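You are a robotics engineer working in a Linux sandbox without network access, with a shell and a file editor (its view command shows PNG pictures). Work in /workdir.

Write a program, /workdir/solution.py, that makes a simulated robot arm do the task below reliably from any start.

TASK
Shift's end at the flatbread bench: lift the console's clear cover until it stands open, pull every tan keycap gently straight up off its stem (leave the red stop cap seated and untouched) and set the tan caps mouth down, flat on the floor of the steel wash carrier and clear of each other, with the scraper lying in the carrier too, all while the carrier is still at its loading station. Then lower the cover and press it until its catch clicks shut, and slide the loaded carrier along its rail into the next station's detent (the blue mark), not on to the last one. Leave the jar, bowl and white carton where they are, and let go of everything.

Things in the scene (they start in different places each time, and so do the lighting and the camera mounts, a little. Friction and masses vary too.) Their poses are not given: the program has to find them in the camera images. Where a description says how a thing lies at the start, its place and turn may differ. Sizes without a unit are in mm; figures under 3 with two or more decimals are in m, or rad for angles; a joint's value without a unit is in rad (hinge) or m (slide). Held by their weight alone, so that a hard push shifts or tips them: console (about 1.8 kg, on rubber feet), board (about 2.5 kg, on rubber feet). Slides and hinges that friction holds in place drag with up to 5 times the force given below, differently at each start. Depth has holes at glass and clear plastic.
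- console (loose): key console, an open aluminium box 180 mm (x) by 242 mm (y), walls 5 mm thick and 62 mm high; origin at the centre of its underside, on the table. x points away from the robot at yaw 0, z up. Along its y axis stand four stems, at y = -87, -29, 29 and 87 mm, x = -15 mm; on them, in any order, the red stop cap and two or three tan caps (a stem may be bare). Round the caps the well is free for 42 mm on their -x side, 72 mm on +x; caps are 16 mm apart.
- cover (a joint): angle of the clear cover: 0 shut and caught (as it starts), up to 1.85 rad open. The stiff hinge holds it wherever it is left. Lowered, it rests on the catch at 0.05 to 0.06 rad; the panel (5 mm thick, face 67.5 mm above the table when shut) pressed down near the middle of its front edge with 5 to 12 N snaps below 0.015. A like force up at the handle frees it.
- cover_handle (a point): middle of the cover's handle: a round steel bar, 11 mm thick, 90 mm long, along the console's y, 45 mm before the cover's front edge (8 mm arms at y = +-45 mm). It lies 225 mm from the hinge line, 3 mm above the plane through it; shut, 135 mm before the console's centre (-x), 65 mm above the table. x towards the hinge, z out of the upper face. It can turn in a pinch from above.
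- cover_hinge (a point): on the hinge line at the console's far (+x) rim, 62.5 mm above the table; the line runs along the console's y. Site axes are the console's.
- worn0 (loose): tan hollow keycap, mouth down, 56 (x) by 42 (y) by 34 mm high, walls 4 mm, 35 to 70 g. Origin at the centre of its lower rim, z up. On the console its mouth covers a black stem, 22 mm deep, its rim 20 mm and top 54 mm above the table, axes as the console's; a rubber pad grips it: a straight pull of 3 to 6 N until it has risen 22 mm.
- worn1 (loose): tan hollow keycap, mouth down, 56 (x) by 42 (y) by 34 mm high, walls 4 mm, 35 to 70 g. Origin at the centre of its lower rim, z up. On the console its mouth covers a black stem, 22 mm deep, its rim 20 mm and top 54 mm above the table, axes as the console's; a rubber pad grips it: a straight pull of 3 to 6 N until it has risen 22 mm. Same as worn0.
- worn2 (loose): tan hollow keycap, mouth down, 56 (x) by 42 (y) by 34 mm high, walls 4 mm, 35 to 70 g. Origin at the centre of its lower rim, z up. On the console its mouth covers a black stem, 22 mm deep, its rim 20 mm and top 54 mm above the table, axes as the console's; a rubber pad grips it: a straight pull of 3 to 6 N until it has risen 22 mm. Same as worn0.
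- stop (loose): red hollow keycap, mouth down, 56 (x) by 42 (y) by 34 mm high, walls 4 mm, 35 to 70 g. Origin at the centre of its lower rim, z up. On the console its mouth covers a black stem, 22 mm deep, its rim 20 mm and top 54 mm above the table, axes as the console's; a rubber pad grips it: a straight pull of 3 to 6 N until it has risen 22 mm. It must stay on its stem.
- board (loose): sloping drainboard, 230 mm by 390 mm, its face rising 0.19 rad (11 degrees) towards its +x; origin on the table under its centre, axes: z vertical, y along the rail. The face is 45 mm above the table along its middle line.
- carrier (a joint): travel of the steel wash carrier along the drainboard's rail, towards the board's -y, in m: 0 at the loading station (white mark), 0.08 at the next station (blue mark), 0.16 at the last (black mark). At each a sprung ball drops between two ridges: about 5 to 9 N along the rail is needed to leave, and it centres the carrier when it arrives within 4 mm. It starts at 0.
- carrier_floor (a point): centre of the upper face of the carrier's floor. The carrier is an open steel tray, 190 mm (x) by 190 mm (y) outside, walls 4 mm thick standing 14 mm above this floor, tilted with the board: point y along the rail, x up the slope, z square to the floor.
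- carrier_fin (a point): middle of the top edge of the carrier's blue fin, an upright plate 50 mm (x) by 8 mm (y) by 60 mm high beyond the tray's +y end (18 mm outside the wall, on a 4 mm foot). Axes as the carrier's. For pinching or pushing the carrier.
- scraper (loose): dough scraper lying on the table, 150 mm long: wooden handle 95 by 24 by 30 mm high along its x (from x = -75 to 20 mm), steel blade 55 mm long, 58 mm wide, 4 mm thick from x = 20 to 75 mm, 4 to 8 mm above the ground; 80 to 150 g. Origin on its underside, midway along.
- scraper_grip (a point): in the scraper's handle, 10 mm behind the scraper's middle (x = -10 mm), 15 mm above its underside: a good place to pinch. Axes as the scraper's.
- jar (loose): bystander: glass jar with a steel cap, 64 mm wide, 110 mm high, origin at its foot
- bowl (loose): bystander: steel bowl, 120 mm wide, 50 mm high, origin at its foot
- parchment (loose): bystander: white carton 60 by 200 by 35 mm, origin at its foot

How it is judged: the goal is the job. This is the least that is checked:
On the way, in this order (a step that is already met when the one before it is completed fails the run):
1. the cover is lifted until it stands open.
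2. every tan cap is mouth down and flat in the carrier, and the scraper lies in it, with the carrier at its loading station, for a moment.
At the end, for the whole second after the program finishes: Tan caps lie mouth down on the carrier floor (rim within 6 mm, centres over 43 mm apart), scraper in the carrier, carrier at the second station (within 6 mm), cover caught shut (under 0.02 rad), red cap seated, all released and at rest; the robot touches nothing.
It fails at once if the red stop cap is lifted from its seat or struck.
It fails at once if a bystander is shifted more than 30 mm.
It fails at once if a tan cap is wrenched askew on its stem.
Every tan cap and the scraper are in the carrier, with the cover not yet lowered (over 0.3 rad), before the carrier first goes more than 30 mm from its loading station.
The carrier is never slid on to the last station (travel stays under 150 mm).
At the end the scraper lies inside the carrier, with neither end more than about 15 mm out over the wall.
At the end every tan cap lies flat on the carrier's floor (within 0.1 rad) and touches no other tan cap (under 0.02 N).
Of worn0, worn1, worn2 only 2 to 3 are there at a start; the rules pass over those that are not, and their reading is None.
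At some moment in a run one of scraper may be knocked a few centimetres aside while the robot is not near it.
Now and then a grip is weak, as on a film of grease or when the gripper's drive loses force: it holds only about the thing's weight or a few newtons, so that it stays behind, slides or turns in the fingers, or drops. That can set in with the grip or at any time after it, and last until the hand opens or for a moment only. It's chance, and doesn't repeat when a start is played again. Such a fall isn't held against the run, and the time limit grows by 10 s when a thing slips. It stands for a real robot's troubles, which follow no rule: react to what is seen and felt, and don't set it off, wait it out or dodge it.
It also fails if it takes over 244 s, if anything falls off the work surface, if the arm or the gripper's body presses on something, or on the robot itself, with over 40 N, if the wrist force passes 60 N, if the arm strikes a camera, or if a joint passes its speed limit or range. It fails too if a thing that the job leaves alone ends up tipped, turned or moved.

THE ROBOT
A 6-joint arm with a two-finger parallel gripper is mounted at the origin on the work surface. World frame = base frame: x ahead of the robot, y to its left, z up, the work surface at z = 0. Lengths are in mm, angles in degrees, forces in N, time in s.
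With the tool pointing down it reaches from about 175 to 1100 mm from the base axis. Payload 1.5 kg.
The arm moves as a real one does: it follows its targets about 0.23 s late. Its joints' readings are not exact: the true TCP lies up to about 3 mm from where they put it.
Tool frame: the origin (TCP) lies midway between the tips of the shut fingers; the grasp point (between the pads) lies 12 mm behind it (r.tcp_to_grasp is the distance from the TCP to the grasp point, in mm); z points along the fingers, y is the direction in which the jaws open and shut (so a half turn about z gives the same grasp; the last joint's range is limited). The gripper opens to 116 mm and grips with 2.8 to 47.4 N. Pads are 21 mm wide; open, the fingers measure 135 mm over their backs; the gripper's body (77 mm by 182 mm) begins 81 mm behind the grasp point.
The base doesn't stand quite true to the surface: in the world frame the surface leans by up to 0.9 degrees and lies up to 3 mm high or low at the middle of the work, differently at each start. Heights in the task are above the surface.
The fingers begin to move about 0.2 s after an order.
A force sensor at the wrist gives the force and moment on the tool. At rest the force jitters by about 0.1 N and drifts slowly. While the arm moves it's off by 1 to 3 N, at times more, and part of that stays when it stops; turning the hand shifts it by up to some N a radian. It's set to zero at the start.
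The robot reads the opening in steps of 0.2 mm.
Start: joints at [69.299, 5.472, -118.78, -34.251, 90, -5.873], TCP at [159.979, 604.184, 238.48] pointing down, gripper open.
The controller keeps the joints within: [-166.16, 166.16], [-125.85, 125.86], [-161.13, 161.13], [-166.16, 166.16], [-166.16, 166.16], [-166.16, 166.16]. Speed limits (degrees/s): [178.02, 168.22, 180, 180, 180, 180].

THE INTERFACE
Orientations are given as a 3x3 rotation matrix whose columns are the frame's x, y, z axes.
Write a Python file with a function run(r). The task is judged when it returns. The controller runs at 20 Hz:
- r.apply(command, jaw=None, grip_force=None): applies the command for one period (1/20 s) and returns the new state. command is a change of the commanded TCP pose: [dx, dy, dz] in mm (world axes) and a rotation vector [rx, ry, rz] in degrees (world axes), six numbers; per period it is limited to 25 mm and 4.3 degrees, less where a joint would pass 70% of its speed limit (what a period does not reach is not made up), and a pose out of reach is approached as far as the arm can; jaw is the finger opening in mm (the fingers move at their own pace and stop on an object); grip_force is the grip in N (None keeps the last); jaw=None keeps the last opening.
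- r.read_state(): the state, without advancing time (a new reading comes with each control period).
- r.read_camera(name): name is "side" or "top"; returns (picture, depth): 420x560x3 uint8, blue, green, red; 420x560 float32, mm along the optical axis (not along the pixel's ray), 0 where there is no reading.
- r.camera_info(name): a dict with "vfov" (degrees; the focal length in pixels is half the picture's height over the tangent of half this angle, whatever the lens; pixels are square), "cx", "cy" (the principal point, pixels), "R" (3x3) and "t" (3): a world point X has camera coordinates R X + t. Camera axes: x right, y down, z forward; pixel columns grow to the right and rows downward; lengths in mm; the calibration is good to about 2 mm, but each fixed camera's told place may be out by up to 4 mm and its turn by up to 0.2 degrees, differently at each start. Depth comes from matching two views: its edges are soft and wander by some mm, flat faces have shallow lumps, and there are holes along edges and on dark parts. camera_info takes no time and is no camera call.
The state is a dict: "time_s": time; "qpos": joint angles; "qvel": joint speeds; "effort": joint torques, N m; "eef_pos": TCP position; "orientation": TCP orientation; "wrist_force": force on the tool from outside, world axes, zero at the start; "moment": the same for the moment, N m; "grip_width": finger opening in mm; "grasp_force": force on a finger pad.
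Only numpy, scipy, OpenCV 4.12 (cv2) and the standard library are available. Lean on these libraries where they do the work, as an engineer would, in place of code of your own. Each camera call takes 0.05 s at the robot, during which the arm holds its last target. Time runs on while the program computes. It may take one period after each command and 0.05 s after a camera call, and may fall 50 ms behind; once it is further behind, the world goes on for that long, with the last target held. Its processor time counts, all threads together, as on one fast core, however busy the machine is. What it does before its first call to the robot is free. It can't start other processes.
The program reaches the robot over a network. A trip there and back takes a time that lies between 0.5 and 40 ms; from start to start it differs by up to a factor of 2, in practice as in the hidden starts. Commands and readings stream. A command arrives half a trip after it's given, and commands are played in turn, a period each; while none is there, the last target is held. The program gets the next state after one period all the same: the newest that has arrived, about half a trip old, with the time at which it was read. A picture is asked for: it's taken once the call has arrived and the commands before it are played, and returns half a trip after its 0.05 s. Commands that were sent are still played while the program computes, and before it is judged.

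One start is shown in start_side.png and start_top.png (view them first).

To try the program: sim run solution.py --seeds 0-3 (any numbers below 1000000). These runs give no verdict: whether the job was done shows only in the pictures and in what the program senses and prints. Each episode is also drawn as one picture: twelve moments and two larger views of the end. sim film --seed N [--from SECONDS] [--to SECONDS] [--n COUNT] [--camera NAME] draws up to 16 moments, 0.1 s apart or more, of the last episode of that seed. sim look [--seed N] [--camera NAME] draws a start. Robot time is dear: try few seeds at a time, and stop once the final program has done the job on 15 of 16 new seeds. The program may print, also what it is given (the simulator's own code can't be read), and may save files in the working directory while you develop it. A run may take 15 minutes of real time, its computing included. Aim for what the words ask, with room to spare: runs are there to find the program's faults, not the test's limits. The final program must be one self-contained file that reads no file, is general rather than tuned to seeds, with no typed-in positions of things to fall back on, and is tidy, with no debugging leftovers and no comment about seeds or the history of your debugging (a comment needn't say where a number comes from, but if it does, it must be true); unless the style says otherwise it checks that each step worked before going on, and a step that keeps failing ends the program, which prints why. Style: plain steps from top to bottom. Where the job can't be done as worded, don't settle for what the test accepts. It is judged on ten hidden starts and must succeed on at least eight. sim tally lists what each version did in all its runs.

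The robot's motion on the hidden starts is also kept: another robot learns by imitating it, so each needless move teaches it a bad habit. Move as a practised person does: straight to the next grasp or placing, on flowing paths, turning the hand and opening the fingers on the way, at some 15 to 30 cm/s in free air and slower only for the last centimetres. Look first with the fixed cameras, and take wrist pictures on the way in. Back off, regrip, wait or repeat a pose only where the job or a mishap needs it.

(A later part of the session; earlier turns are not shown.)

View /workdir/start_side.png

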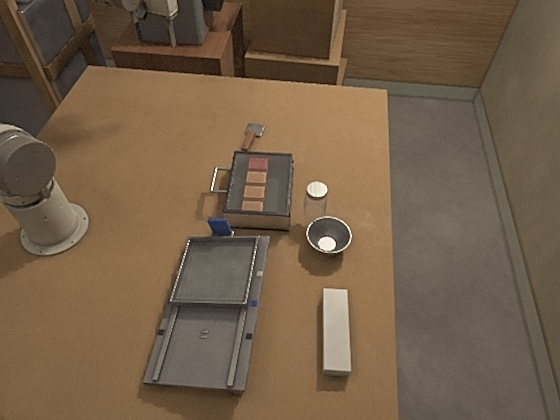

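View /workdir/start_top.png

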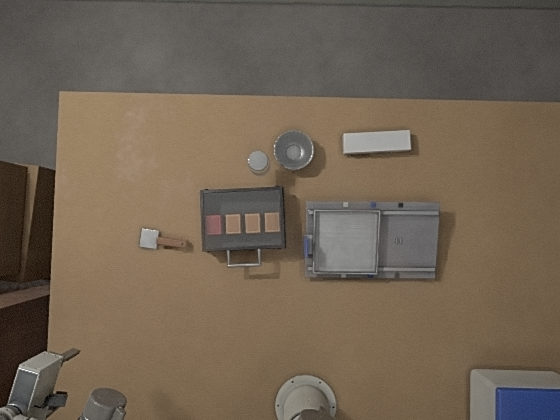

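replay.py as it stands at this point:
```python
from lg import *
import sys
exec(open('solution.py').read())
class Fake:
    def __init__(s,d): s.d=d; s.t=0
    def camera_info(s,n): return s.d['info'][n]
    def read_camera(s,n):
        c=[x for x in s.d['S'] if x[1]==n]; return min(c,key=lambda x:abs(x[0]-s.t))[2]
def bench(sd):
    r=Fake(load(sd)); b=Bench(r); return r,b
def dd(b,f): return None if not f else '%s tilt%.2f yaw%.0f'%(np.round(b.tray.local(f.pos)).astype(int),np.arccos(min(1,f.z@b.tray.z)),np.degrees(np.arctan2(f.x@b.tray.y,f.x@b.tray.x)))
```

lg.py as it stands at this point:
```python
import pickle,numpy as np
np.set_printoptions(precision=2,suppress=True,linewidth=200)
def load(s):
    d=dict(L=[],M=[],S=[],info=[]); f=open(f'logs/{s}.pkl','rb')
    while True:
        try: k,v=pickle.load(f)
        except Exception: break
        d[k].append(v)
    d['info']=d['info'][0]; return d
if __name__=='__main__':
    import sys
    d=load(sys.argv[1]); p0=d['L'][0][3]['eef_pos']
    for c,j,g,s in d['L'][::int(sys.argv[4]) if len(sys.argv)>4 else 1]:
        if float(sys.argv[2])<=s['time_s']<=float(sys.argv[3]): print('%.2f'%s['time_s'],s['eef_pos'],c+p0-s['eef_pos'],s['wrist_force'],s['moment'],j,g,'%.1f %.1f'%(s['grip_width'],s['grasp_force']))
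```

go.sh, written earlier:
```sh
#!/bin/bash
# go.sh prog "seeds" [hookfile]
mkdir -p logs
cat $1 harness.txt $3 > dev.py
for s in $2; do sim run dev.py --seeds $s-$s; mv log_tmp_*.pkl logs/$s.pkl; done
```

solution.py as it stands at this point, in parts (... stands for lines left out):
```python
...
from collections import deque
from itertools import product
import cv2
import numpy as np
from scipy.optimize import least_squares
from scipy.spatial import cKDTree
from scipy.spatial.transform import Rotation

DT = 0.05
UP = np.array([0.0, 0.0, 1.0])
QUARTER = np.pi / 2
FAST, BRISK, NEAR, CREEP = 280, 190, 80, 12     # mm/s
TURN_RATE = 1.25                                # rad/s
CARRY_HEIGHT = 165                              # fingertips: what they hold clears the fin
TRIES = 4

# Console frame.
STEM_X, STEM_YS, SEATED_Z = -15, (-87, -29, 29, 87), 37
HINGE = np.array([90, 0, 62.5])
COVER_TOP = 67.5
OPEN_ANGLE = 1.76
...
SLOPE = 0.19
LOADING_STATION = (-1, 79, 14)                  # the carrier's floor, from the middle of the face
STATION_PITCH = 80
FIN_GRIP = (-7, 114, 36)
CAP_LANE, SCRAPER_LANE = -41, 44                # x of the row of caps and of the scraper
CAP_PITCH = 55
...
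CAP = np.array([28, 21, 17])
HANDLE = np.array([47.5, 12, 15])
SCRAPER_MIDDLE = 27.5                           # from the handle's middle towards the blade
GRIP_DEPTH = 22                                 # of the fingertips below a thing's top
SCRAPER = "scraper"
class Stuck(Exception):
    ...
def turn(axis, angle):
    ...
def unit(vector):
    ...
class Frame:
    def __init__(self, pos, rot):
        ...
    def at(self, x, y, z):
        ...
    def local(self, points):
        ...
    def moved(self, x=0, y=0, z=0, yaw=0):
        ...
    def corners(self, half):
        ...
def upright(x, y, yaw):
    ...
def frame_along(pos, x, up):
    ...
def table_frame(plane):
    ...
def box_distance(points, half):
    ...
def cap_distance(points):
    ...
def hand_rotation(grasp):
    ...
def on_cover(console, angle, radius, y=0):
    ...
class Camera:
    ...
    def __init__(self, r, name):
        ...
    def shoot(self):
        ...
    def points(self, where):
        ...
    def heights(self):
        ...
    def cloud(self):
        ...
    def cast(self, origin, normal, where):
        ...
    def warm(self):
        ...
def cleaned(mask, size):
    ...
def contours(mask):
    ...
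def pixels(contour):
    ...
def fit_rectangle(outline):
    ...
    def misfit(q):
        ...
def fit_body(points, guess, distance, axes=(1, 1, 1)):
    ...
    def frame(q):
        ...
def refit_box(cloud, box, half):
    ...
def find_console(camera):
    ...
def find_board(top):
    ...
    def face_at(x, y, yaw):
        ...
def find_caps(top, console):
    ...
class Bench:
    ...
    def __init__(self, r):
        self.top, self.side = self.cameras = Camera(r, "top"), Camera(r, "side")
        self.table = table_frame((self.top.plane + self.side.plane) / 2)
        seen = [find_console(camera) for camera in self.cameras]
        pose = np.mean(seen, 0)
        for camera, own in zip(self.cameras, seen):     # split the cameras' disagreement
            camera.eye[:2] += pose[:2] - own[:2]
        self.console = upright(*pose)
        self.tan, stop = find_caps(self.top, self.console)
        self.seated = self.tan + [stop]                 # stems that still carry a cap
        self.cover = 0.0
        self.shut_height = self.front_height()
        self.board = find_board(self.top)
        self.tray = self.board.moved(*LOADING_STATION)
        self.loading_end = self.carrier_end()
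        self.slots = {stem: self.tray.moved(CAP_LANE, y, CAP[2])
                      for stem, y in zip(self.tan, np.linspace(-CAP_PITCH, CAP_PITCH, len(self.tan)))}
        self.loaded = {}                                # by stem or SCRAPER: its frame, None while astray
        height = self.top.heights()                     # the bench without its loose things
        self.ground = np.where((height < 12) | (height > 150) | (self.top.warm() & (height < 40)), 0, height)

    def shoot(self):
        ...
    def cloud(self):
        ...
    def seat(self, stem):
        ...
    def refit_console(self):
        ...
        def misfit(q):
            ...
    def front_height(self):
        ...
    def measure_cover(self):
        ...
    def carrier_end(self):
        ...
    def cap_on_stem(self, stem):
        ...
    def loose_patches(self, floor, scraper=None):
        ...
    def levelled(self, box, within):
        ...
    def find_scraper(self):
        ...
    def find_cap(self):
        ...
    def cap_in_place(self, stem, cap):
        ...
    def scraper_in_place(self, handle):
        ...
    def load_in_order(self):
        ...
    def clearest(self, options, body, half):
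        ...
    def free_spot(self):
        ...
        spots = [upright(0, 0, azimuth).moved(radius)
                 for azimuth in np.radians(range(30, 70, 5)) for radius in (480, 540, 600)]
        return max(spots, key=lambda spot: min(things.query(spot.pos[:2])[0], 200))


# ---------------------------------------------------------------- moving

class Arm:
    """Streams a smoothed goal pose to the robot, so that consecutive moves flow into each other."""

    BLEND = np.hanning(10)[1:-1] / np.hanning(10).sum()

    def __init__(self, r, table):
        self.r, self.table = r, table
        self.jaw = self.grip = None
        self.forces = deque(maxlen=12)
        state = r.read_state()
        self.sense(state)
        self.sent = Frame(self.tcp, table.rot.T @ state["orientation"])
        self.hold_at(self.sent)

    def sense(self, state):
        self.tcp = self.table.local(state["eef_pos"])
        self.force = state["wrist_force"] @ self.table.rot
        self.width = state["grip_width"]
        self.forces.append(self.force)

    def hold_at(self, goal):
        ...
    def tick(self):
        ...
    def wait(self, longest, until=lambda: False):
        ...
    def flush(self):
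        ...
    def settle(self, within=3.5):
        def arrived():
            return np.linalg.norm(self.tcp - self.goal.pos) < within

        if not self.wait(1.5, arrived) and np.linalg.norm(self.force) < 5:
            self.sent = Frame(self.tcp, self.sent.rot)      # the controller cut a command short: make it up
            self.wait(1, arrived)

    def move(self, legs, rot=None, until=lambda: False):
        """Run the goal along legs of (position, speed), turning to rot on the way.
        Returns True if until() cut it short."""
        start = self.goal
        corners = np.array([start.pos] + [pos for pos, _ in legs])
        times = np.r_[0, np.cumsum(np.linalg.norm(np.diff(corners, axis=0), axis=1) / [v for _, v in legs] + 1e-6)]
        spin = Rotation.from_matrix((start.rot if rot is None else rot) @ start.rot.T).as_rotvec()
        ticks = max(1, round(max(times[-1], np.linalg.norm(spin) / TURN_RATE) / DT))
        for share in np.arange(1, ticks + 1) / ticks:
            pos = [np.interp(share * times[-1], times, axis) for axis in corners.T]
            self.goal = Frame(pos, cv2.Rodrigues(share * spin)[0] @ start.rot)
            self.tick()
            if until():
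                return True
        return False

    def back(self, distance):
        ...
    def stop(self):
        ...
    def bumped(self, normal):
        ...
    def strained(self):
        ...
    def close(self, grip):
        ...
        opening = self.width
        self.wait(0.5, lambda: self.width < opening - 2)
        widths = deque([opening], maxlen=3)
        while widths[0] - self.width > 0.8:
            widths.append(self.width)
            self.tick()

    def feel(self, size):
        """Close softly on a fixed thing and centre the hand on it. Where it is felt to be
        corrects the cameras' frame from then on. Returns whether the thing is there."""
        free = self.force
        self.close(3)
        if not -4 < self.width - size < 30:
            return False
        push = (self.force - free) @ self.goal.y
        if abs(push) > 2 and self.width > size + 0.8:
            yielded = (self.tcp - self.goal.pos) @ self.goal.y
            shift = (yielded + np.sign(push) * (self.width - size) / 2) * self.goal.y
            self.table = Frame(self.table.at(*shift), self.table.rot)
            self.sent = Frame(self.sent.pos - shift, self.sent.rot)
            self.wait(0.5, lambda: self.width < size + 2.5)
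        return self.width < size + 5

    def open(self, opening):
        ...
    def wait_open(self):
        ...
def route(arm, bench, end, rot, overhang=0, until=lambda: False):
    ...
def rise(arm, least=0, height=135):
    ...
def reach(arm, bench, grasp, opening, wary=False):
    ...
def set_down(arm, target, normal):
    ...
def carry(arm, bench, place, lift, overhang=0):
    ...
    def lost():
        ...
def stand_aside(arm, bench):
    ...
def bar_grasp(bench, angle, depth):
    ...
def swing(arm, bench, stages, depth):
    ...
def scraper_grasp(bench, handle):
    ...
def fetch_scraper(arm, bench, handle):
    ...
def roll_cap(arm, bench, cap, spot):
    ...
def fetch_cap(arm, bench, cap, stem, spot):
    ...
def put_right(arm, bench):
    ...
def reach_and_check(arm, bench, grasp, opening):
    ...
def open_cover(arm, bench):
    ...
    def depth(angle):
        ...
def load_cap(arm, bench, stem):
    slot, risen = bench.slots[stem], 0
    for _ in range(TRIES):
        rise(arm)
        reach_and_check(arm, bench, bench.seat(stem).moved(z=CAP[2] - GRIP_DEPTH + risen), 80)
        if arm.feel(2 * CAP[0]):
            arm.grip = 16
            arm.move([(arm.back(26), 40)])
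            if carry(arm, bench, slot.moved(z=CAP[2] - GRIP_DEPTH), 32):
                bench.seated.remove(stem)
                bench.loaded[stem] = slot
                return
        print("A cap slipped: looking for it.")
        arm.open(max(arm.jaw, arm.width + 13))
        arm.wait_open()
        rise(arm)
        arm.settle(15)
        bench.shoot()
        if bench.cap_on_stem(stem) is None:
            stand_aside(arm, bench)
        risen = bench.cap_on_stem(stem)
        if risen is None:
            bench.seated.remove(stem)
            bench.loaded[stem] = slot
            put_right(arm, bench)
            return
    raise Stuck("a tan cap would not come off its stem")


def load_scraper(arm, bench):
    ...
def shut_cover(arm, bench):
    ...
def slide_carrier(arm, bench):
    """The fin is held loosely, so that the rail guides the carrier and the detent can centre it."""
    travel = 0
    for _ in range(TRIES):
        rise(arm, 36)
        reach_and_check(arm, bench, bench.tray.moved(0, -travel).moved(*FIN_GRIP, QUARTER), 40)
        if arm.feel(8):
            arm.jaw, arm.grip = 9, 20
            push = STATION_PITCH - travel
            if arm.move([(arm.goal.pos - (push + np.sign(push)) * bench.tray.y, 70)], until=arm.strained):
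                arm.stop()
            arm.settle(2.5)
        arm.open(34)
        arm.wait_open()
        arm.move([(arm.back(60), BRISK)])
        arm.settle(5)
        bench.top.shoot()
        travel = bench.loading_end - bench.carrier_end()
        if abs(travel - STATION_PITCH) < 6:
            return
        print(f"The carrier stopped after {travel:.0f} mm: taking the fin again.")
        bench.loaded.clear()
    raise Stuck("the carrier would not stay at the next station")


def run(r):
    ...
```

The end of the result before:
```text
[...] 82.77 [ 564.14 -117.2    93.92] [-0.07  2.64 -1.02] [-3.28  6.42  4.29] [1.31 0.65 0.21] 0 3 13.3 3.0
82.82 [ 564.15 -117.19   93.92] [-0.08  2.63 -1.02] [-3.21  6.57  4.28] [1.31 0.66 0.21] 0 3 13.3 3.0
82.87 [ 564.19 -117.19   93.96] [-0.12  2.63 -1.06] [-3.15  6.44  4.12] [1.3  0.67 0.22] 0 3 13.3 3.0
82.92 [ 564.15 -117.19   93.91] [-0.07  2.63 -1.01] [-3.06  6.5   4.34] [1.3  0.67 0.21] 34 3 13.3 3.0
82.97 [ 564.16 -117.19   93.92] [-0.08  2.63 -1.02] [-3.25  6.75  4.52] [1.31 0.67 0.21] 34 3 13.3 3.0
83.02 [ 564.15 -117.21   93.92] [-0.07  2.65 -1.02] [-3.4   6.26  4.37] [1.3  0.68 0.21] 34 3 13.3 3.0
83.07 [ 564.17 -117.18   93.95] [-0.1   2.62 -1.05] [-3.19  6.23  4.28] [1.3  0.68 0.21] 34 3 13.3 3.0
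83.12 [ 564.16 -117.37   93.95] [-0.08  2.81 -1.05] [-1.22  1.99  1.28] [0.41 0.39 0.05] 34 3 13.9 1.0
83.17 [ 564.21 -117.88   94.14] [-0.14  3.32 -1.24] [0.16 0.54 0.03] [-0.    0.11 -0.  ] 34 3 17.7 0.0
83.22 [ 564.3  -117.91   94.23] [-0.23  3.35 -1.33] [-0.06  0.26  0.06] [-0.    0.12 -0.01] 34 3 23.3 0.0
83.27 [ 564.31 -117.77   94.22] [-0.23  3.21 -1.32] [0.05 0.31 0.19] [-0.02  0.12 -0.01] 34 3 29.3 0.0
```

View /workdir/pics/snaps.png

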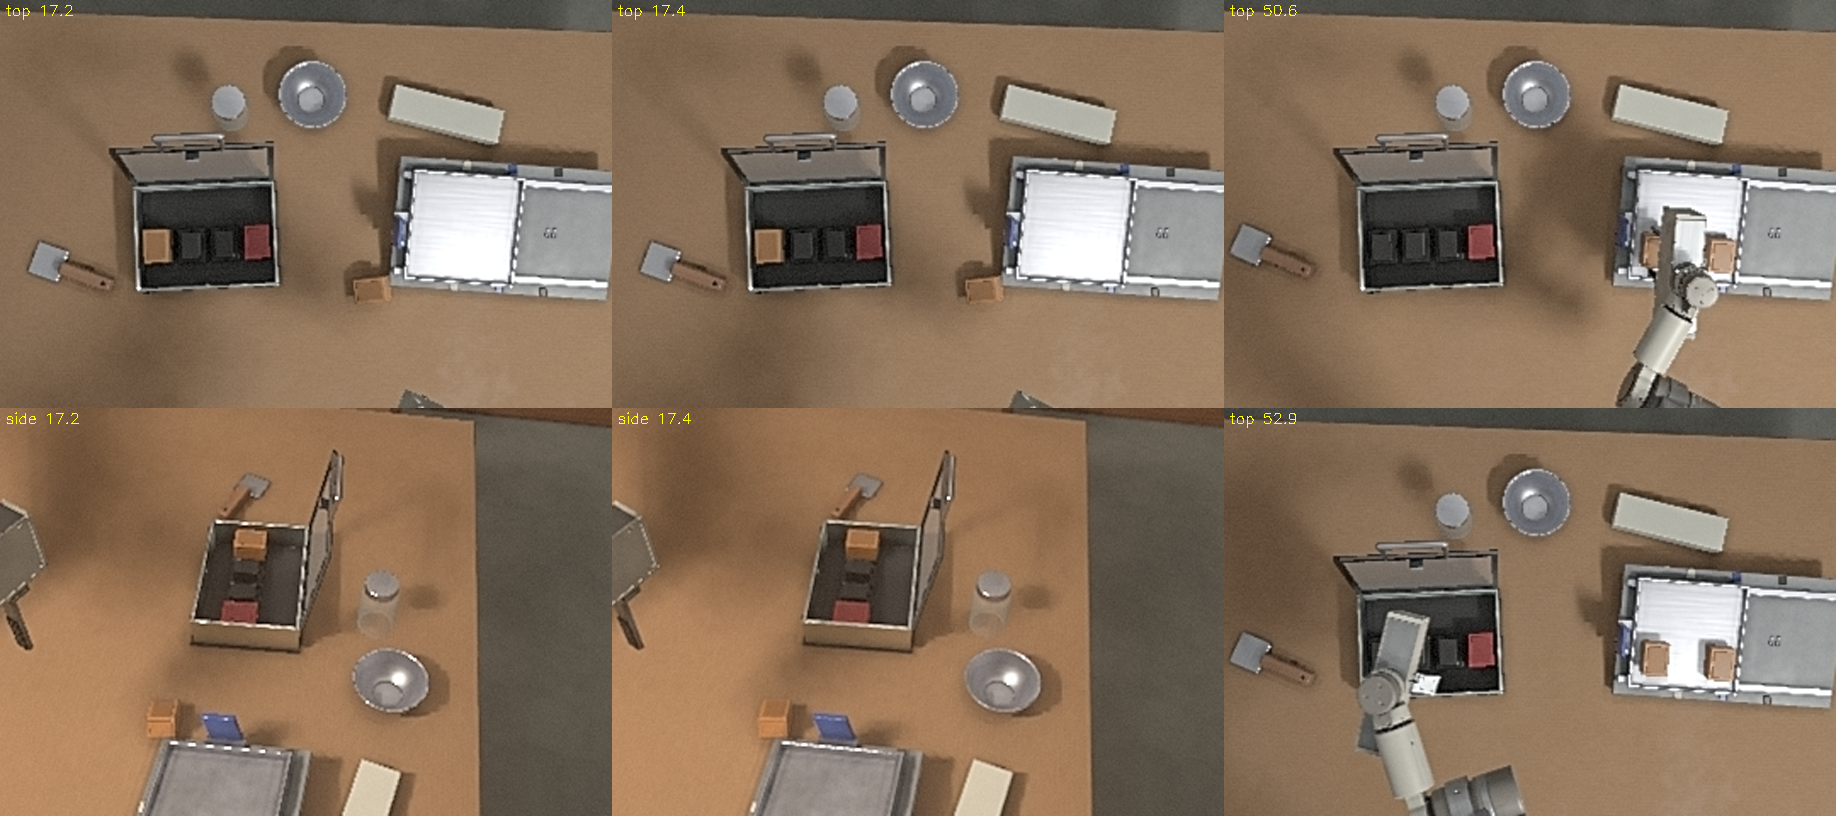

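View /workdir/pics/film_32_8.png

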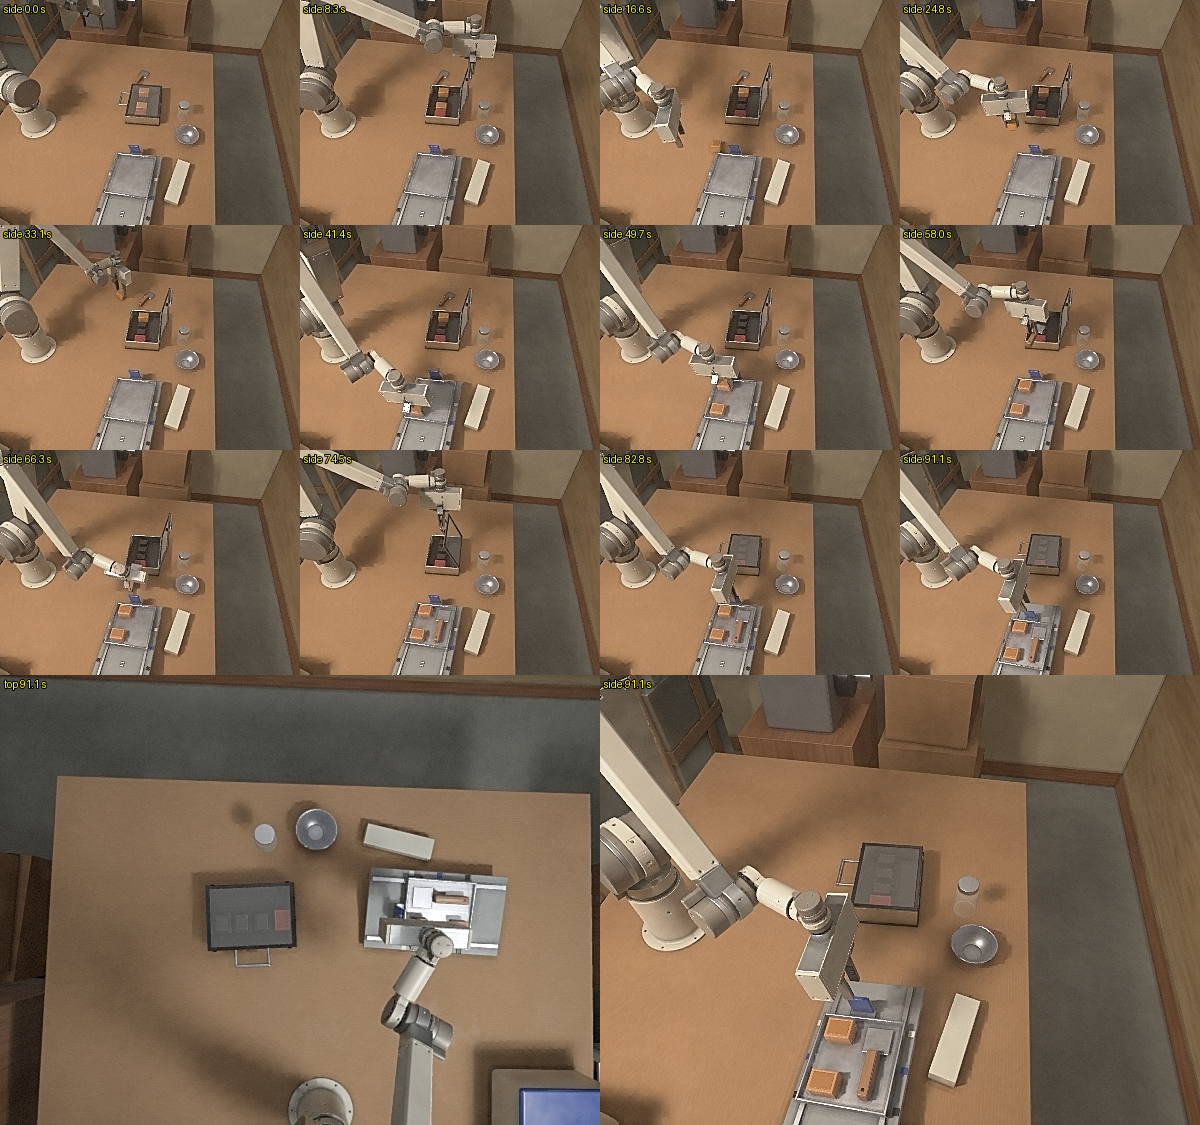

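```bash
cd /workdir; cat > o3.py <<'E'
from replay import *
for sd in map(int,sys.argv[1:]):
    r,b=bench(sd); out=[]
    gx,gy=np.mgrid[130:-130:-1,230:-230:-1]; ims=[]
    for t in (0,999):
        r.t=t; b.top.shoot(); info=r.d['info']['top']; T=table_frame(b.top.plane)
        off=b.top.eye-T.local(-info['R'].T@info['t'])
        P=(np.dstack([gx,gy,0*gx+ZZ])@b.board.rot.T+b.board.pos-off)@T.rot.T+T.pos if (ZZ:=0)==0 else 0
        C=P@info['R'].T+info['t']; uv=(C[...,:2]/C[...,2:]*210/np.tan(np.radians(info['vfov']/2))+[info['cx'],info['cy']]).astype(np.float32)
        ims.append(cv2.remap(b.top.bgr,uv,None,cv2.INTER_CUBIC))
    g=[i.mean(2).astype(np.float32) for i in ims]
    def sh(a,bb):
        m=cv2.matchTemplate(bb,a,cv2.TM_CCOEFF_NORMED); return np.array(cv2.minMaxLoc(m)[3])
    print(sd,'board shift',sh(g[0][8:40,280:445],g[1][0:48,270:455])-[10,8],'carrier far corner',sh(g[0][28:48,215:265],g[1][20:56,265:380])+[50,-8], b.loading_end-b.carrier_end())
E
python3 o3.py 5 6 7 8
python3 - <<'E'
s=open('solution.py').read()
def rep(a,b):
    global s
    assert s.count(a)==1,(s.count(a),a); s=s.replace(a,b)
rep('''    def feel(self, size):
        """Close softly on a fixed thing and centre the hand on it. Where it is felt to be
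        corrects the cameras' frame from then on. Returns whether the thing is there."""''','''    def feel(self, size, slack=2.5):
        """Close softly on a fixed thing and centre the hand on it, to within slack of opening. Where it
        is felt to be corrects the cameras' frame from then on. Returns whether the thing is there."""''')
rep('''            self.wait(0.5, lambda: self.width < size + 2.5)
        return self.width < size + 5''','''            self.wait(1, lambda: self.width < size + slack)
        return self.width < size + slack + 3''')
rep("if arm.feel(8):","if arm.feel(8, slack=8):")
open('solution.py','w').write(s)
E
cat spy.txt - > h.txt <<'E'
def load_cap(arm,bench,stem):
    reach_and_check(arm, bench, bench.seat(stem).moved(z=CAP[2] - GRIP_DEPTH), 80); arm.feel(56); arm.grip=16; arm.move([(arm.back(26), 40)])
    spot=bench.free_spot(); carry(arm,bench,spot.moved(z=12),32); bench.seated.remove(stem); bench.loaded[stem]=None
    for k in range(2):
        stand_aside(arm,bench); cap=bench.find_cap()
        if k: cap=Frame(cap.pos,cap.rot@turn('x',np.pi))
        roll_cap(arm,bench,cap,spot)
    print('--- now mouth up'); put_right(arm,bench); stand_aside(arm,bench); print(bench.load_in_order()); raise Stuck('test over')
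E
./go.sh solution.py 9 h.txt
```

```text
5 board shift [0 0] carrier far corner [82  1] 82.92734856461055
6 board shift [0 0] carrier far corner [82  0] 83.95116979682128
7 board shift [0 0] carrier far corner [83 -1] 82.71009364408344
8 board shift [ 0 -1] carrier far corner [83  0] 80.9796292986357
seed 9: ran (58.98 s, 0.63 s of it while the program computed)
  peaks (forces smoothed over 0.04 s; joint_speed as a share of its limit): {'wrist_N': 43.93, 'joint_speed': 0.7}
  printed:
    8.8 measure_cover 1.754
    15.0 find_scraper (array([-34., 415.,  14.]), array([-0.8, -0.6,  0. ]))
    15.0 find_cap (array([531.,  21.,  39.]), array([ 0., -0.,  1.]), array([ 1.,  0., -0.]))
    21.5 set_down (np.False_, array([-4.5, -1.8, 56.5]))
    23.1 find_scraper (array([-37., 413.,  13.]), array([-0.81, -0.59,  0.  ]))
    23.1 find_cap (array([531.,  29.,  37.]), array([ 0.02, -1.  , -0.  ]), array([-1.  , -0.02,  0.  ]))
    30.4 set_down (np.False_, array([ 0.3, -0.9, 45.4]))
    --- now mouth up
    32.5 load_in_order [None]
    32.5 find_scraper (array([-35., 413.,  14.]), array([-0.79, -0.62,  0.  ]))
    32.5 find_cap (array([528.,  44.,  43.]), array([ 0.1 , -0.86,  0.51]), array([0.14, 0.51, 0.85]))
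    32.5 clearest (np.int64(66), np.True_)
    44.7 load_in_order [None]
    44.7 find_scraper (array([-72., 379.,  16.]), array([-0.77, -0.64,  0.  ]))
    44.7 find_cap (array([208., 441.,  19.]), array([ 0.19, -0.05,  0.98]), array([ 0.42,  0.91, -0.03]))
    True
    Stopped: test over.
seed 9 drawn, picture: /workdir/pics/film_33_9.png
1 run
```

```bash
cd /workdir; python3 lg.py 9 11.6 14.2; python3 - <<'E'
from lg import *
for l in load(9)['L']:
    s=l[3]
    if abs(s['qvel']).max()>95: print('%.2f'%s['time_s'],s['qpos'],s['qvel'],s['eef_pos'])
E
```

View /workdir/pics/film_33_9.png

```text
11.61 [534.88  25.7   37.57] [-2.12 -0.59 -5.53] [-0.73 -0.7  -0.29] [ 0.   -0.01  0.  ] 80 12 80.0 0.0
11.66 [534.28  25.69  36.05] [-1.52 -0.57 -4.01] [-0.74 -0.52 -0.96] [ 0.01  0.   -0.  ] 80 12 80.0 0.0
11.71 [534.01  25.67  35.18] [-1.25 -0.56 -3.15] [-0.47 -0.16 -0.66] [ 0.01 -0.   -0.  ] 80 12 80.0 0.0
11.76 [533.85  25.66  34.65] [-1.1  -0.54 -2.61] [-0.14 -0.06 -0.79] [ 0.01 -0.01 -0.  ] 0 3 80.0 0.0
11.81 [533.77  25.62  34.34] [-1.02 -0.5  -2.3 ] [-0.28 -0.1  -0.52] [ 0.01 -0.   -0.01] 0 3 80.0 0.0
11.86 [533.74  25.62  34.1 ] [-0.98 -0.5  -2.07] [-0.3  -0.23 -0.19] [ 0.01 -0.01  0.  ] 0 3 80.0 0.0
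11.91 [533.64  25.6   33.89] [-0.88 -0.48 -1.86] [-0.22 -0.28 -0.14] [ 0.01 -0.01  0.01] 0 3 80.0 0.0
11.96 [533.5   25.62  33.7 ] [-0.75 -0.5  -1.66] [ 0.02 -0.23 -0.22] [ 0.01 -0.01 -0.  ] 0 3 79.6 0.0
12.01 [533.35  25.59  33.48] [-0.59 -0.48 -1.45] [ 0.02 -0.61 -0.25] [ 0.01 -0.02  0.  ] 0 3 75.6 0.0
12.06 [533.28  25.57  33.34] [-0.52 -0.46 -1.3 ] [-0.14 -0.52 -0.57] [ 0.01 -0.01  0.  ] 0 3 69.9 0.0
12.11 [533.17  25.61  33.2 ] [-0.42 -0.49 -1.16] [-0.29 -0.17 -0.35] [ 0.02 -0.01  0.  ] 0 3 63.7 0.0
12.16 [533.13  25.61  33.13] [-0.37 -0.5  -1.09] [ 2.05  0.07 -1.33] [ 0.11 -0.67 -0.03] 0 3 57.3 1.8
12.21 [533.73  25.53  33.49] [-0.98 -0.42 -1.45] [ 2.16 -0.87  0.67] [-0.03 -0.54 -0.02] 0 3 56.1 3.0
12.26 [533.72  25.55  33.49] [-0.97 -0.44 -1.45] [ 2.27 -0.43 -1.2 ] [ 0.02 -0.47 -0.01] 0 3 56.1 3.0
12.31 [533.74  25.56  33.5 ] [-0.99 -0.45 -1.46] [ 2.31 -0.11 -1.35] [ 0.03 -0.45 -0.  ] 0 3 56.1 3.0
12.36 [533.74  25.55  33.5 ] [-0.98 -0.44 -1.46] [ 2.11  0.25 -0.07] [ 0.07 -0.5   0.01] 0 3 56.1 3.0
12.41 [533.74  25.57  33.52] [-0.99 -0.46 -1.43] [ 2.43  0.38 -0.73] [ 0.08 -0.56 -0.  ] 0 16 55.9 16.0
12.46 [533.77  25.54  33.52] [-1.01 -0.43 -1.2 ] [ 2.67  0.23 -0.86] [ 0.08 -0.58 -0.  ] 0 16 55.9 16.0
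12.51 [533.78  25.57  33.53] [-1.01 -0.45 -0.63] [ 2.55  0.04 -0.74] [ 0.08 -0.57 -0.01] 0 16 55.9 16.0
12.56 [533.77  25.57  33.51] [-0.99 -0.45  0.38] [ 2.65  0.24 -0.94] [ 0.08 -0.57  0.01] 0 16 55.9 16.0
12.61 [533.75  25.57  33.51] [-0.96 -0.44  1.82] [ 2.46  0.2  -0.91] [ 0.08 -0.57  0.  ] 0 16 55.9 16.0
12.66 [533.76  25.55  33.51] [-0.96 -0.41  3.58] [ 2.55  0.14 -0.6 ] [ 0.08 -0.57 -0.  ] 0 16 55.9 16.0
12.71 [533.76  25.57  33.5 ] [-0.93 -0.42  5.53] [ 2.67  0.1  -0.77] [ 0.08 -0.57 -0.  ] 0 16 55.9 16.0
12.76 [533.75  25.56  33.52] [-0.9  -0.41  7.51] [ 2.42  0.05 -0.71] [ 0.08 -0.59  0.  ] 0 16 55.9 16.0
12.81 [533.35  25.58  33.56] [-0.47 -0.42  9.47] [ 3.13 -0.24 -1.44] [ 0.   -0.81 -0.  ] 0 16 55.9 16.0
12.86 [532.74  25.59  34.18] [ 0.16 -0.43 10.85] [ 3.96 -0.16 -1.95] [ 0.07 -0.86  0.01] 0 16 55.9 16.0
12.91 [532.63  25.59  35.82] [ 0.29 -0.41 11.21] [ 3.63 -0.08 -1.53] [ 0.07 -0.87  0.01] 0 16 55.9 16.0
12.96 [532.82  25.57  38.1 ] [ 0.12 -0.39 10.94] [ 4.01  0.28 -1.3 ] [ 0.07 -0.87  0.01] 0 16 55.9 16.0
13.01 [533.07  25.56  40.56] [-0.11 -0.37 10.47] [ 3.71  0.19 -1.5 ] [ 0.09 -0.83  0.01] 0 16 55.9 16.0
13.06 [533.2   25.58  42.98] [-0.22 -0.38 10.28] [ 3.55  0.46 -1.36] [ 0.09 -0.8   0.  ] 0 16 55.9 16.0
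13.11 [533.3   25.51  45.32] [-0.28 -0.3  10.96] [ 3.2  -0.04 -1.29] [ 0.06 -0.76  0.01] 0 16 55.9 16.0
13.16 [533.32  25.56  47.53] [-0.25 -0.33 13.22] [ 2.78 -0.19 -1.19] [ 0.07 -0.76  0.  ] 0 16 55.7 16.0
13.21 [533.3   25.56  49.69] [-0.27 -0.17 17.42] [ 3.43 -0.81 -1.34] [ 0.08 -0.88  0.01] 0 16 55.5 16.0
13.26 [533.56  25.53  52.29] [-0.98  0.56 23.18] [ 4.18  0.21 16.75] [ 0.21 -0.45  0.02] 0 16 51.9 19.7
13.31 [534.63  25.52  56.07] [-3.23  2.2  29.44] [12.65  0.3   0.62] [ 0.22 -2.85 -0.01] 0 16 38.8 6.6
13.36 [532.53  25.53  58.52] [-3.16  4.89 38.03] [ 0.23 -1.04 -0.36] [-0.03 -0.06  0.  ] 0 16 25.7 0.0
13.41 [530.86  25.64  62.44] [-4.28  8.15 45.31] [-0.69  0.09 -1.01] [ 0.02 -0.01  0.  ] 0 16 12.7 0.0
13.46 [530.36  25.68  68.71] [-7.28 11.42 49.59] [-0.46 -0.01 -0.99] [ 0.01 -0.04 -0.01] 0 16 4.4 0.0
13.51 [529.69  25.75  76.58] [-10.87  13.86  51.14] [ 0.   -0.44 -1.2 ] [-0.03 -0.03 -0.01] 0 16 1.6 0.0
13.56 [528.85  26.56  85.81] [-15.1   14.36  49.9 ] [-0.11  0.02 -0.89] [-0.02 -0.03  0.  ] 0 16 0.6 0.0
13.61 [527.53  28.25  95.92] [-19.78  12.91  46.47] [ 0.65  0.1  -0.61] [-0.01 -0.04 -0.  ] 0 16 0.4 0.0
13.66 [525.41  30.43 106.14] [-24.54  10.35  42.03] [ 0.35 -0.25 -0.64] [ 0.01 -0.04  0.02] 0 16 0.4 0.0
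13.71 [522.41  32.54 115.99] [-29.02   7.65  37.53] [ 0.34 -0.66 -0.2 ] [ 0.03 -0.04  0.01] 0 16 0.4 0.0
13.76 [518.51  34.29 125.06] [-32.82   5.29  33.69] [ 0.67  0.73 -0.18] [ 0.03 -0.04  0.01] 0 16 0.4 0.0
13.81 [513.61  35.46 133.2 ] [-35.65   3.52  30.75] [0.52 0.11 0.14] [ 0.02 -0.04  0.01] 0 16 0.4 0.0
13.86 [507.85  36.11 140.4 ] [-37.65   2.26  28.7 ] [0.12 0.08 0.23] [ 0.02 -0.03  0.  ] 0 16 0.4 0.0
13.91 [501.27  36.46 146.82] [-38.85   1.31  27.38] [-0.12 -0.86  0.66] [ 0.   -0.03  0.01] 0 16 0.4 0.0
13.96 [494.16  36.82 152.74] [-39.55   0.33  26.53] [ 0.5  -0.34 -0.4 ] [ 0.01 -0.03  0.01] 0 16 0.4 0.0
14.01 [486.67  37.25 158.29] [-39.87  -0.72  26.04] [-0.95 -0.06  0.23] [ 0.01 -0.02  0.  ] 0 16 0.4 0.0
14.06 [479.02  37.65 163.69] [-40.04  -1.73  25.69] [-0.12 -0.29  0.7 ] [ 0.01 -0.02  0.  ] 0 16 0.4 0.0
14.11 [471.28  37.96 168.98] [-40.13  -2.65  25.46] [-0.42  1.31  0.52] [ 0.01 -0.02  0.  ] 0 16 0.4 0.0
14.16 [463.54  37.94 174.23] [-40.2   -3.24  25.26] [-0.1  -0.07 -0.37] [ 0.01 -0.02  0.01] 0 16 0.4 0.0
15.88 [  -6.38  -31.9  -153.76  -39.95   90.74  -10.18] [  -1.02   54.61  -13.18 -104.55    5.26    3.38] [375.45  25.45 212.59]
15.93 [  -6.43  -28.98 -154.39  -45.36   91.01  -10.  ] [  -0.85   61.83  -11.75 -111.52    5.41    3.75] [386.24  25.06 205.99]
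15.98 [  -6.48  -25.73 -154.94  -51.07   91.27   -9.8 ] [  -0.94   67.85  -10.21 -116.29    5.34    4.11] [397.11  24.64 199.32]
16.03 [  -6.52  -22.21 -155.41  -56.98   91.54   -9.59] [  -1.     72.43   -8.41 -119.58    5.18    4.09] [407.73  24.26 192.66]
16.08 [  -6.57  -18.51 -155.81  -63.02   91.8    -9.38] [  -1.06   75.57   -7.4  -121.85    5.18    4.14] [417.79  23.85 186.  ]
16.13 [  -6.62  -14.65 -156.16  -69.15   92.06   -9.17] [  -1.21   78.22   -6.76 -123.37    4.98    4.37] [426.98  23.53 179.31]
16.18 [  -6.68  -10.7  -156.48  -75.33   92.3    -8.96] [  -1.19   80.12   -6.01 -124.02    4.92    4.29] [435.04  23.2  172.53]
16.23 [  -6.74   -6.64 -156.77  -81.56   92.54   -8.74] [  -1.2    82.06   -5.39 -124.8     4.73    4.25] [441.94  22.94 165.72]
16.28 [  -6.81   -2.49 -157.01  -87.81   92.78   -8.53] [  -1.42   84.29   -4.   -125.13    4.69    4.26] [447.76  22.7  158.85]
16.33 [  -6.88    1.8  -157.18  -94.08   93.     -8.32] [  -1.51   86.84   -2.4  -125.54    4.41    4.29] [452.82  22.49 152.07]
16.38 [  -6.95    6.21 -157.22 -100.36   93.23   -8.1 ] [  -1.41   89.7     0.37 -125.77    4.36    4.64] [457.35  22.31 145.33]
16.43 [  -7.03   10.76 -157.22 -106.66   93.44   -7.87] [  -1.43   92.42    0.27 -125.93    4.22    4.74] [460.72  22.2  138.12]
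16.48 [  -7.1    15.47 -157.17 -112.94   93.65   -7.63] [  -1.26   95.4     2.86 -124.79    4.13    5.05] [462.74  22.27 130.19]
16.53 [  -7.16   20.28 -156.87 -119.08   93.85   -7.37] [  -1.25   96.34    8.83 -119.77    3.61    5.21] [465.2   22.33 122.22]
16.58 [  -7.21   25.02 -156.29 -124.8    94.02   -7.11] [  -0.85   92.38   14.29 -107.62    3.14    5.09] [468.6   22.18 114.15]
19.98 [  -6.41   33.08 -148.74 -124.5    93.67   -5.56] [  2.6  -56.91   0.22 101.26  -6.28   0.67] [519.86  21.47  77.96]
20.03 [  -6.26   30.21 -148.74 -119.27   93.37   -5.57] [  2.93 -57.78   0.34 107.53  -6.3   -0.93] [519.5   21.55  79.13]
20.08 [  -6.12   27.35 -148.66 -113.71   93.     -5.56] [  2.86 -56.38   3.88 113.7   -7.07  -2.55] [518.12  21.46  79.48]
20.13 [  -5.98   24.6  -148.32 -107.88   92.65   -5.56] [  3.03 -53.14   9.36 118.99  -6.7    0.39] [517.19  21.35  79.49]
20.18 [  -5.83   22.04 -147.73 -101.88   92.28   -5.57] [  2.88 -49.08  14.42 120.76  -6.57   0.05] [516.86  21.13  79.44]
20.23 [  -5.7    19.71 -146.89  -95.81   91.44   -5.58] [  1.85 -44.09  18.73 122.45 -12.87  -0.05] [516.83  18.72  79.53]
20.28 [  -5.6    17.64 -145.84  -89.68   91.32   -5.51] [  2.81 -38.83  23.57 121.77  -0.08   1.57] [517.17  19.14  79.63]
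20.33 [  -5.44   15.85 -144.54  -83.62   91.22   -5.43] [  3.36 -32.71  28.42 121.15  -4.91   1.86] [518.37  20.01  80.53]
20.38 [  -5.27   14.37 -143.02  -77.51   90.91   -5.33] [  3.48 -26.23  32.27 123.36  -6.4    2.11] [519.47  20.14  81.31]
20.43 [  -5.1    13.24 -141.34  -71.36   90.6    -5.22] [  3.21 -19.19  35.23 122.24  -6.04   2.5 ] [520.01  20.29  81.69]
20.48 [  -4.95   12.46 -139.5   -65.33   90.3    -5.09] [  2.92 -12.32  37.69 119.14  -5.93   2.58] [520.23  20.39  81.96]
20.53 [  -4.81   12.02 -137.54  -59.46   90.01   -4.95] [  2.68  -5.44  40.43 115.74  -5.57   2.79] [520.21  20.45  82.16]
20.58 [  -4.68   11.9  -135.46  -53.74   89.73   -4.8 ] [  2.39   0.41  42.56 112.94  -5.38   3.13] [520.09  20.47  82.37]
20.63 [  -4.55   11.96 -133.29  -48.17   89.47   -4.65] [  2.27   3.21  44.11 109.14  -5.11   3.21] [520.17  20.48  83.64]
20.68 [  -4.44   12.26 -131.02  -42.8    89.23   -4.48] [  2.25   9.16  46.37 105.61  -4.86   3.29] [520.56  20.43  85.34]
20.73 [  -4.33   12.86 -128.67  -37.59   89.     -4.31] [  2.11  14.77  47.63 102.98  -4.47   3.65] [520.83  20.43  86.63]
20.78 [  -4.23   13.73 -126.26  -32.51   88.78   -4.13] [  1.91  19.67  48.72 100.39  -4.23   3.63] [520.81  20.46  87.39]
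20.83 [  -4.14   14.82 -123.81  -27.56   88.58   -3.95] [ 1.79 23.88 49.42 97.61 -3.75  3.49] [520.64  20.45  87.86]
```

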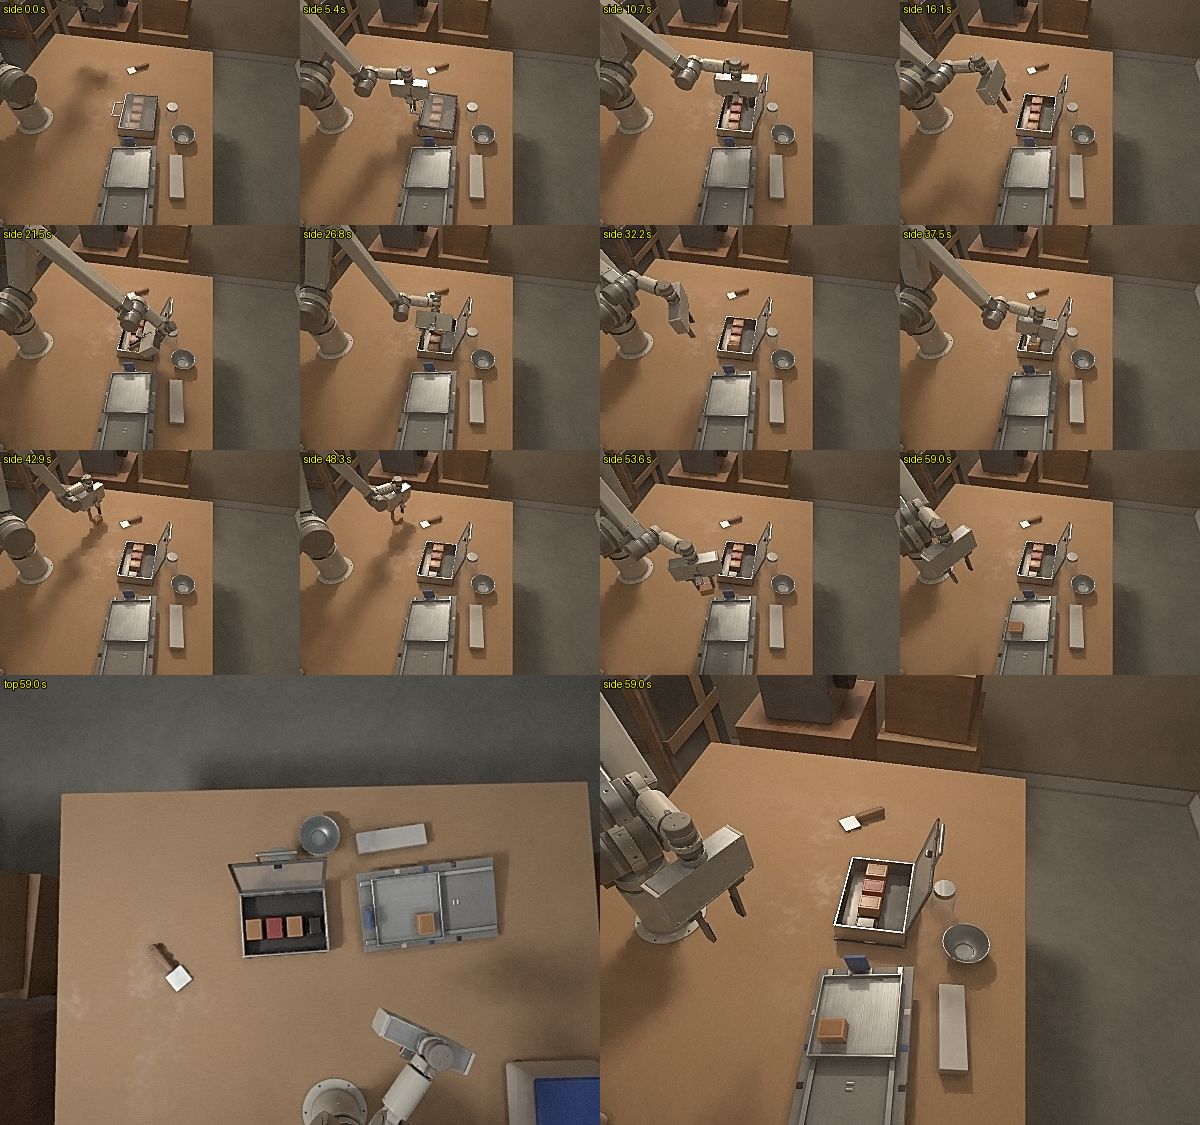

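```bash
cd /workdir; python3 - <<'E'
s=open('solution.py').read()
def rep(a,b):
    global s
    assert s.count(a)==1,(s.count(a),a); s=s.replace(a,b)
rep('''        ticks = max(1, round(max(times[-1], np.linalg.norm(spin) / TURN_RATE) / DT))
        for share in np.arange(1, ticks + 1) / ticks:
            pos = [np.interp(share * times[-1], times, axis) for axis in corners.T]
            self.goal = Frame(pos, cv2.Rodrigues(share * spin)[0] @ start.rot)
            self.tick()
''','''
        def poses(shares):
            places = np.transpose([np.interp(shares * times[-1], times, axis) for axis in corners.T])
            return places, Rotation.from_rotvec(np.outer(shares, spin)).as_matrix() @ start.rot

        shares = np.linspace(0, 1, 51)
        step = max(times[-1], np.linalg.norm(spin) / TURN_RATE) / 50
        clock = np.r_[0, np.cumsum(np.maximum(step, joint_sweep(*poses(shares)) / JOINT_RATE))]
        ticks = max(1, round(clock[-1] / DT))
        for pos, turned in zip(*poses(np.interp(np.arange(1, ticks + 1) / ticks * clock[-1], clock, shares))):
            self.goal = Frame(pos, turned)
            self.tick()
''')
rep('''class Arm:''','''def joint_sweep(places, rots):
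    """Roughly how far the busiest joint turns between hand poses: far, when the wrist is near the shoulder."""
    fingers = rots[:, :, 2]
    wrist = places - 241 * fingers
    from_shoulder = np.hypot(np.hypot(wrist[:, 0], wrist[:, 1]) - 168, wrist[:, 2] - 287)
    return (np.linalg.norm(np.diff(wrist, axis=0), axis=1) / from_shoulder[1:]
            + np.linalg.norm(np.diff(fingers, axis=0), axis=1))


class Arm:''')
rep("TURN_RATE = 1.25                                # rad/s","TURN_RATE, JOINT_RATE = 1.25, 1.6               # rad/s")
rep('''        state = r.read_state()
        self.sense(state)
        self.sent = Frame(self.tcp, table.rot.T @ state["orientation"])
''','''        self.sense(r.read_state())
        self.sent = Frame(self.tcp, self.rot)
''')
rep('''        self.force = state[''','''        self.rot = self.table.rot.T @ state["orientation"]
        self.force = state[''')
rep('''            return np.linalg.norm(self.tcp - self.goal.pos) < within

        if not self.wait(1.5, arrived) and np.linalg.norm(self.force) < 5:
            self.sent = Frame(self.tcp, self.sent.rot)      # the controller cut a command short: make it up
            self.wait(1, arrived)
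''','''            return np.linalg.norm(self.tcp - self.goal.pos) < within and abs(self.rot - self.goal.rot).max() < 0.03

        if not self.wait(1.5, arrived) and np.linalg.norm(self.force) < 5:
            goal = self.goal                    # the controller cut a command short: make it up
            self.sent = Frame(self.tcp, self.rot)
            self.hold_at(self.sent)
            self.move([(goal.pos, NEAR)], goal.rot)
            self.wait(1, arrived)
''')
rep('''        self.loading_end = self.carrier_end()
''','')
rep('''    travel = 0
''','''    travel, loading_end = 0, bench.carrier_end()
''')
rep("bench.loading_end - bench","loading_end - bench")
rep("arm.grip = 16\n","arm.grip = 14\n")
open('solution.py','w').write(s)
E
sed -i "s/lambda a,o:round(a\[0\].loading_end-o,1) if hasattr(a\[0\],'loading_end') else None/lambda a,o:round(o,1)/" spy.txt
cat spy.txt - > h.txt <<'E'
def load_cap(arm,bench,stem):
    reach_and_check(arm, bench, bench.seat(stem).moved(z=CAP[2] - GRIP_DEPTH), 80); arm.feel(56); arm.grip=16; arm.move([(arm.back(26), 40)])
    spot=bench.free_spot()
    if not carry(arm,bench,spot.moved(z=12),32): raise Stuck('slip')
    bench.seated.remove(stem); bench.loaded[stem]=None
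    for k in range(2):
        stand_aside(arm,bench); cap=bench.find_cap()
        if k: cap=Frame(cap.pos,cap.rot@turn('x',np.pi))
        roll_cap(arm,bench,cap,spot)
    print('--- now mouth up'); put_right(arm,bench); stand_aside(arm,bench); print(bench.load_in_order()); raise Stuck('test over')
E
./go.sh solution.py 9 h.txt; sim film --seed 9 --from 17 --to 62 --n 16 --camera side
```

```text
seed 9: ran (132.85 s, 2.06 s of it while the program computed)
  peaks (forces smoothed over 0.04 s; joint_speed as a share of its limit): {'wrist_N': 18.07, 'joint_speed': 0.45}
  printed:
    8.8 measure_cover 1.754
    19.6 find_scraper (array([-35., 414.,  14.]), array([-0.8, -0.6,  0. ]))
    19.6 find_cap (array([198., 436.,  20.]), array([0., 0., 1.]), array([-0.89,  0.46, -0.  ]))
    29.1 find_scraper (array([-34., 414.,  14.]), array([-0.79, -0.62,  0.  ]))
    29.1 find_cap (array([191., 443.,  27.]), array([-0.,  0.,  1.]), array([0.44, 0.9 , 0.  ]))
    --- now mouth up
    39.0 load_in_order [None]
    39.0 find_scraper (array([-35., 414.,  15.]), array([-0.81, -0.59,  0.  ]))
    39.0 find_cap (array([180., 451.,  19.]), array([-0.24,  0.09, -0.97]), array([ 0.39,  0.92, -0.01]))
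    50.1 load_in_order [None]
    50.1 find_scraper (array([-71., 380.,  15.]), array([-0.78, -0.62,  0.  ]))
    50.1 find_cap (array([343., 339.,  21.]), array([ 0., -0., -1.]), array([ 0.76,  0.64, -0.  ]))
    59.5 load_in_order [None]
    59.5 find_scraper (array([-70., 379.,  16.]), array([-0.8 , -0.59,  0.  ]))
    59.5 find_cap (array([332., 351.,  24.]), array([-0.,  0.,  1.]), array([0.75, 0.66, 0.  ]))
    69.6 set_down (np.False_, array([1.4, 0.4, 7.7]))
    72.2 load_in_order [None]
    72.2 find_scraper (array([-74., 378.,  15.]), array([-0.77, -0.63,  0.  ]))
    72.2 find_cap (array([ 534., -271.,   75.]), array([ 0.03, -0.91,  0.4 ]), array([0.99, 0.07, 0.1 ]))
    85.1 load_in_order [None]
    85.1 find_scraper (array([-73., 379.,  16.]), array([-0.78, -0.63,  0.  ]))
    85.1 find_cap (array([334., 349.,  25.]), array([ 0., -0.,  1.]), array([ 0.72,  0.69, -0.  ]))
    95.1 set_down (np.False_, array([1.3, 0.5, 7.7]))
    97.7 load_in_order [None]
    97.7 find_scraper (array([-75., 377.,  16.]), array([-0.79, -0.61,  0.  ]))
    97.7 find_cap (array([ 534., -271.,   78.]), array([-0.19, -0.02,  0.98]), array([ 0.98, -0.03,  0.19]))
    105.7 set_down (np.False_, array([-2. ,  0.3,  7.9]))
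    108.3 load_in_order [None]
    108.3 find_scraper (array([-71., 379.,  16.]), array([-0.79, -0.62,  0.  ]))
    108.3 find_cap (array([ 529., -258.,   73.]), array([ 0.13, -0.92,  0.37]), array([0.97, 0.19, 0.13]))
    121.5 load_in_order [None]
    121.5 find_scraper (array([-74., 378.,  16.]), array([-0.76, -0.65,  0.  ]))
    121.5 find_cap (array([334., 349.,  25.]), array([ 0., -0.,  1.]), array([0.72, 0.69, 0.  ]))
    131.5 set_down (np.False_, array([1.4, 0.5, 7.9]))
    Stopped: a tan cap could not be brought into the carrier.
seed 9 drawn, picture: /workdir/pics/film_34_9.png
1 run
picture: /workdir/pics/part_5_9.png
```

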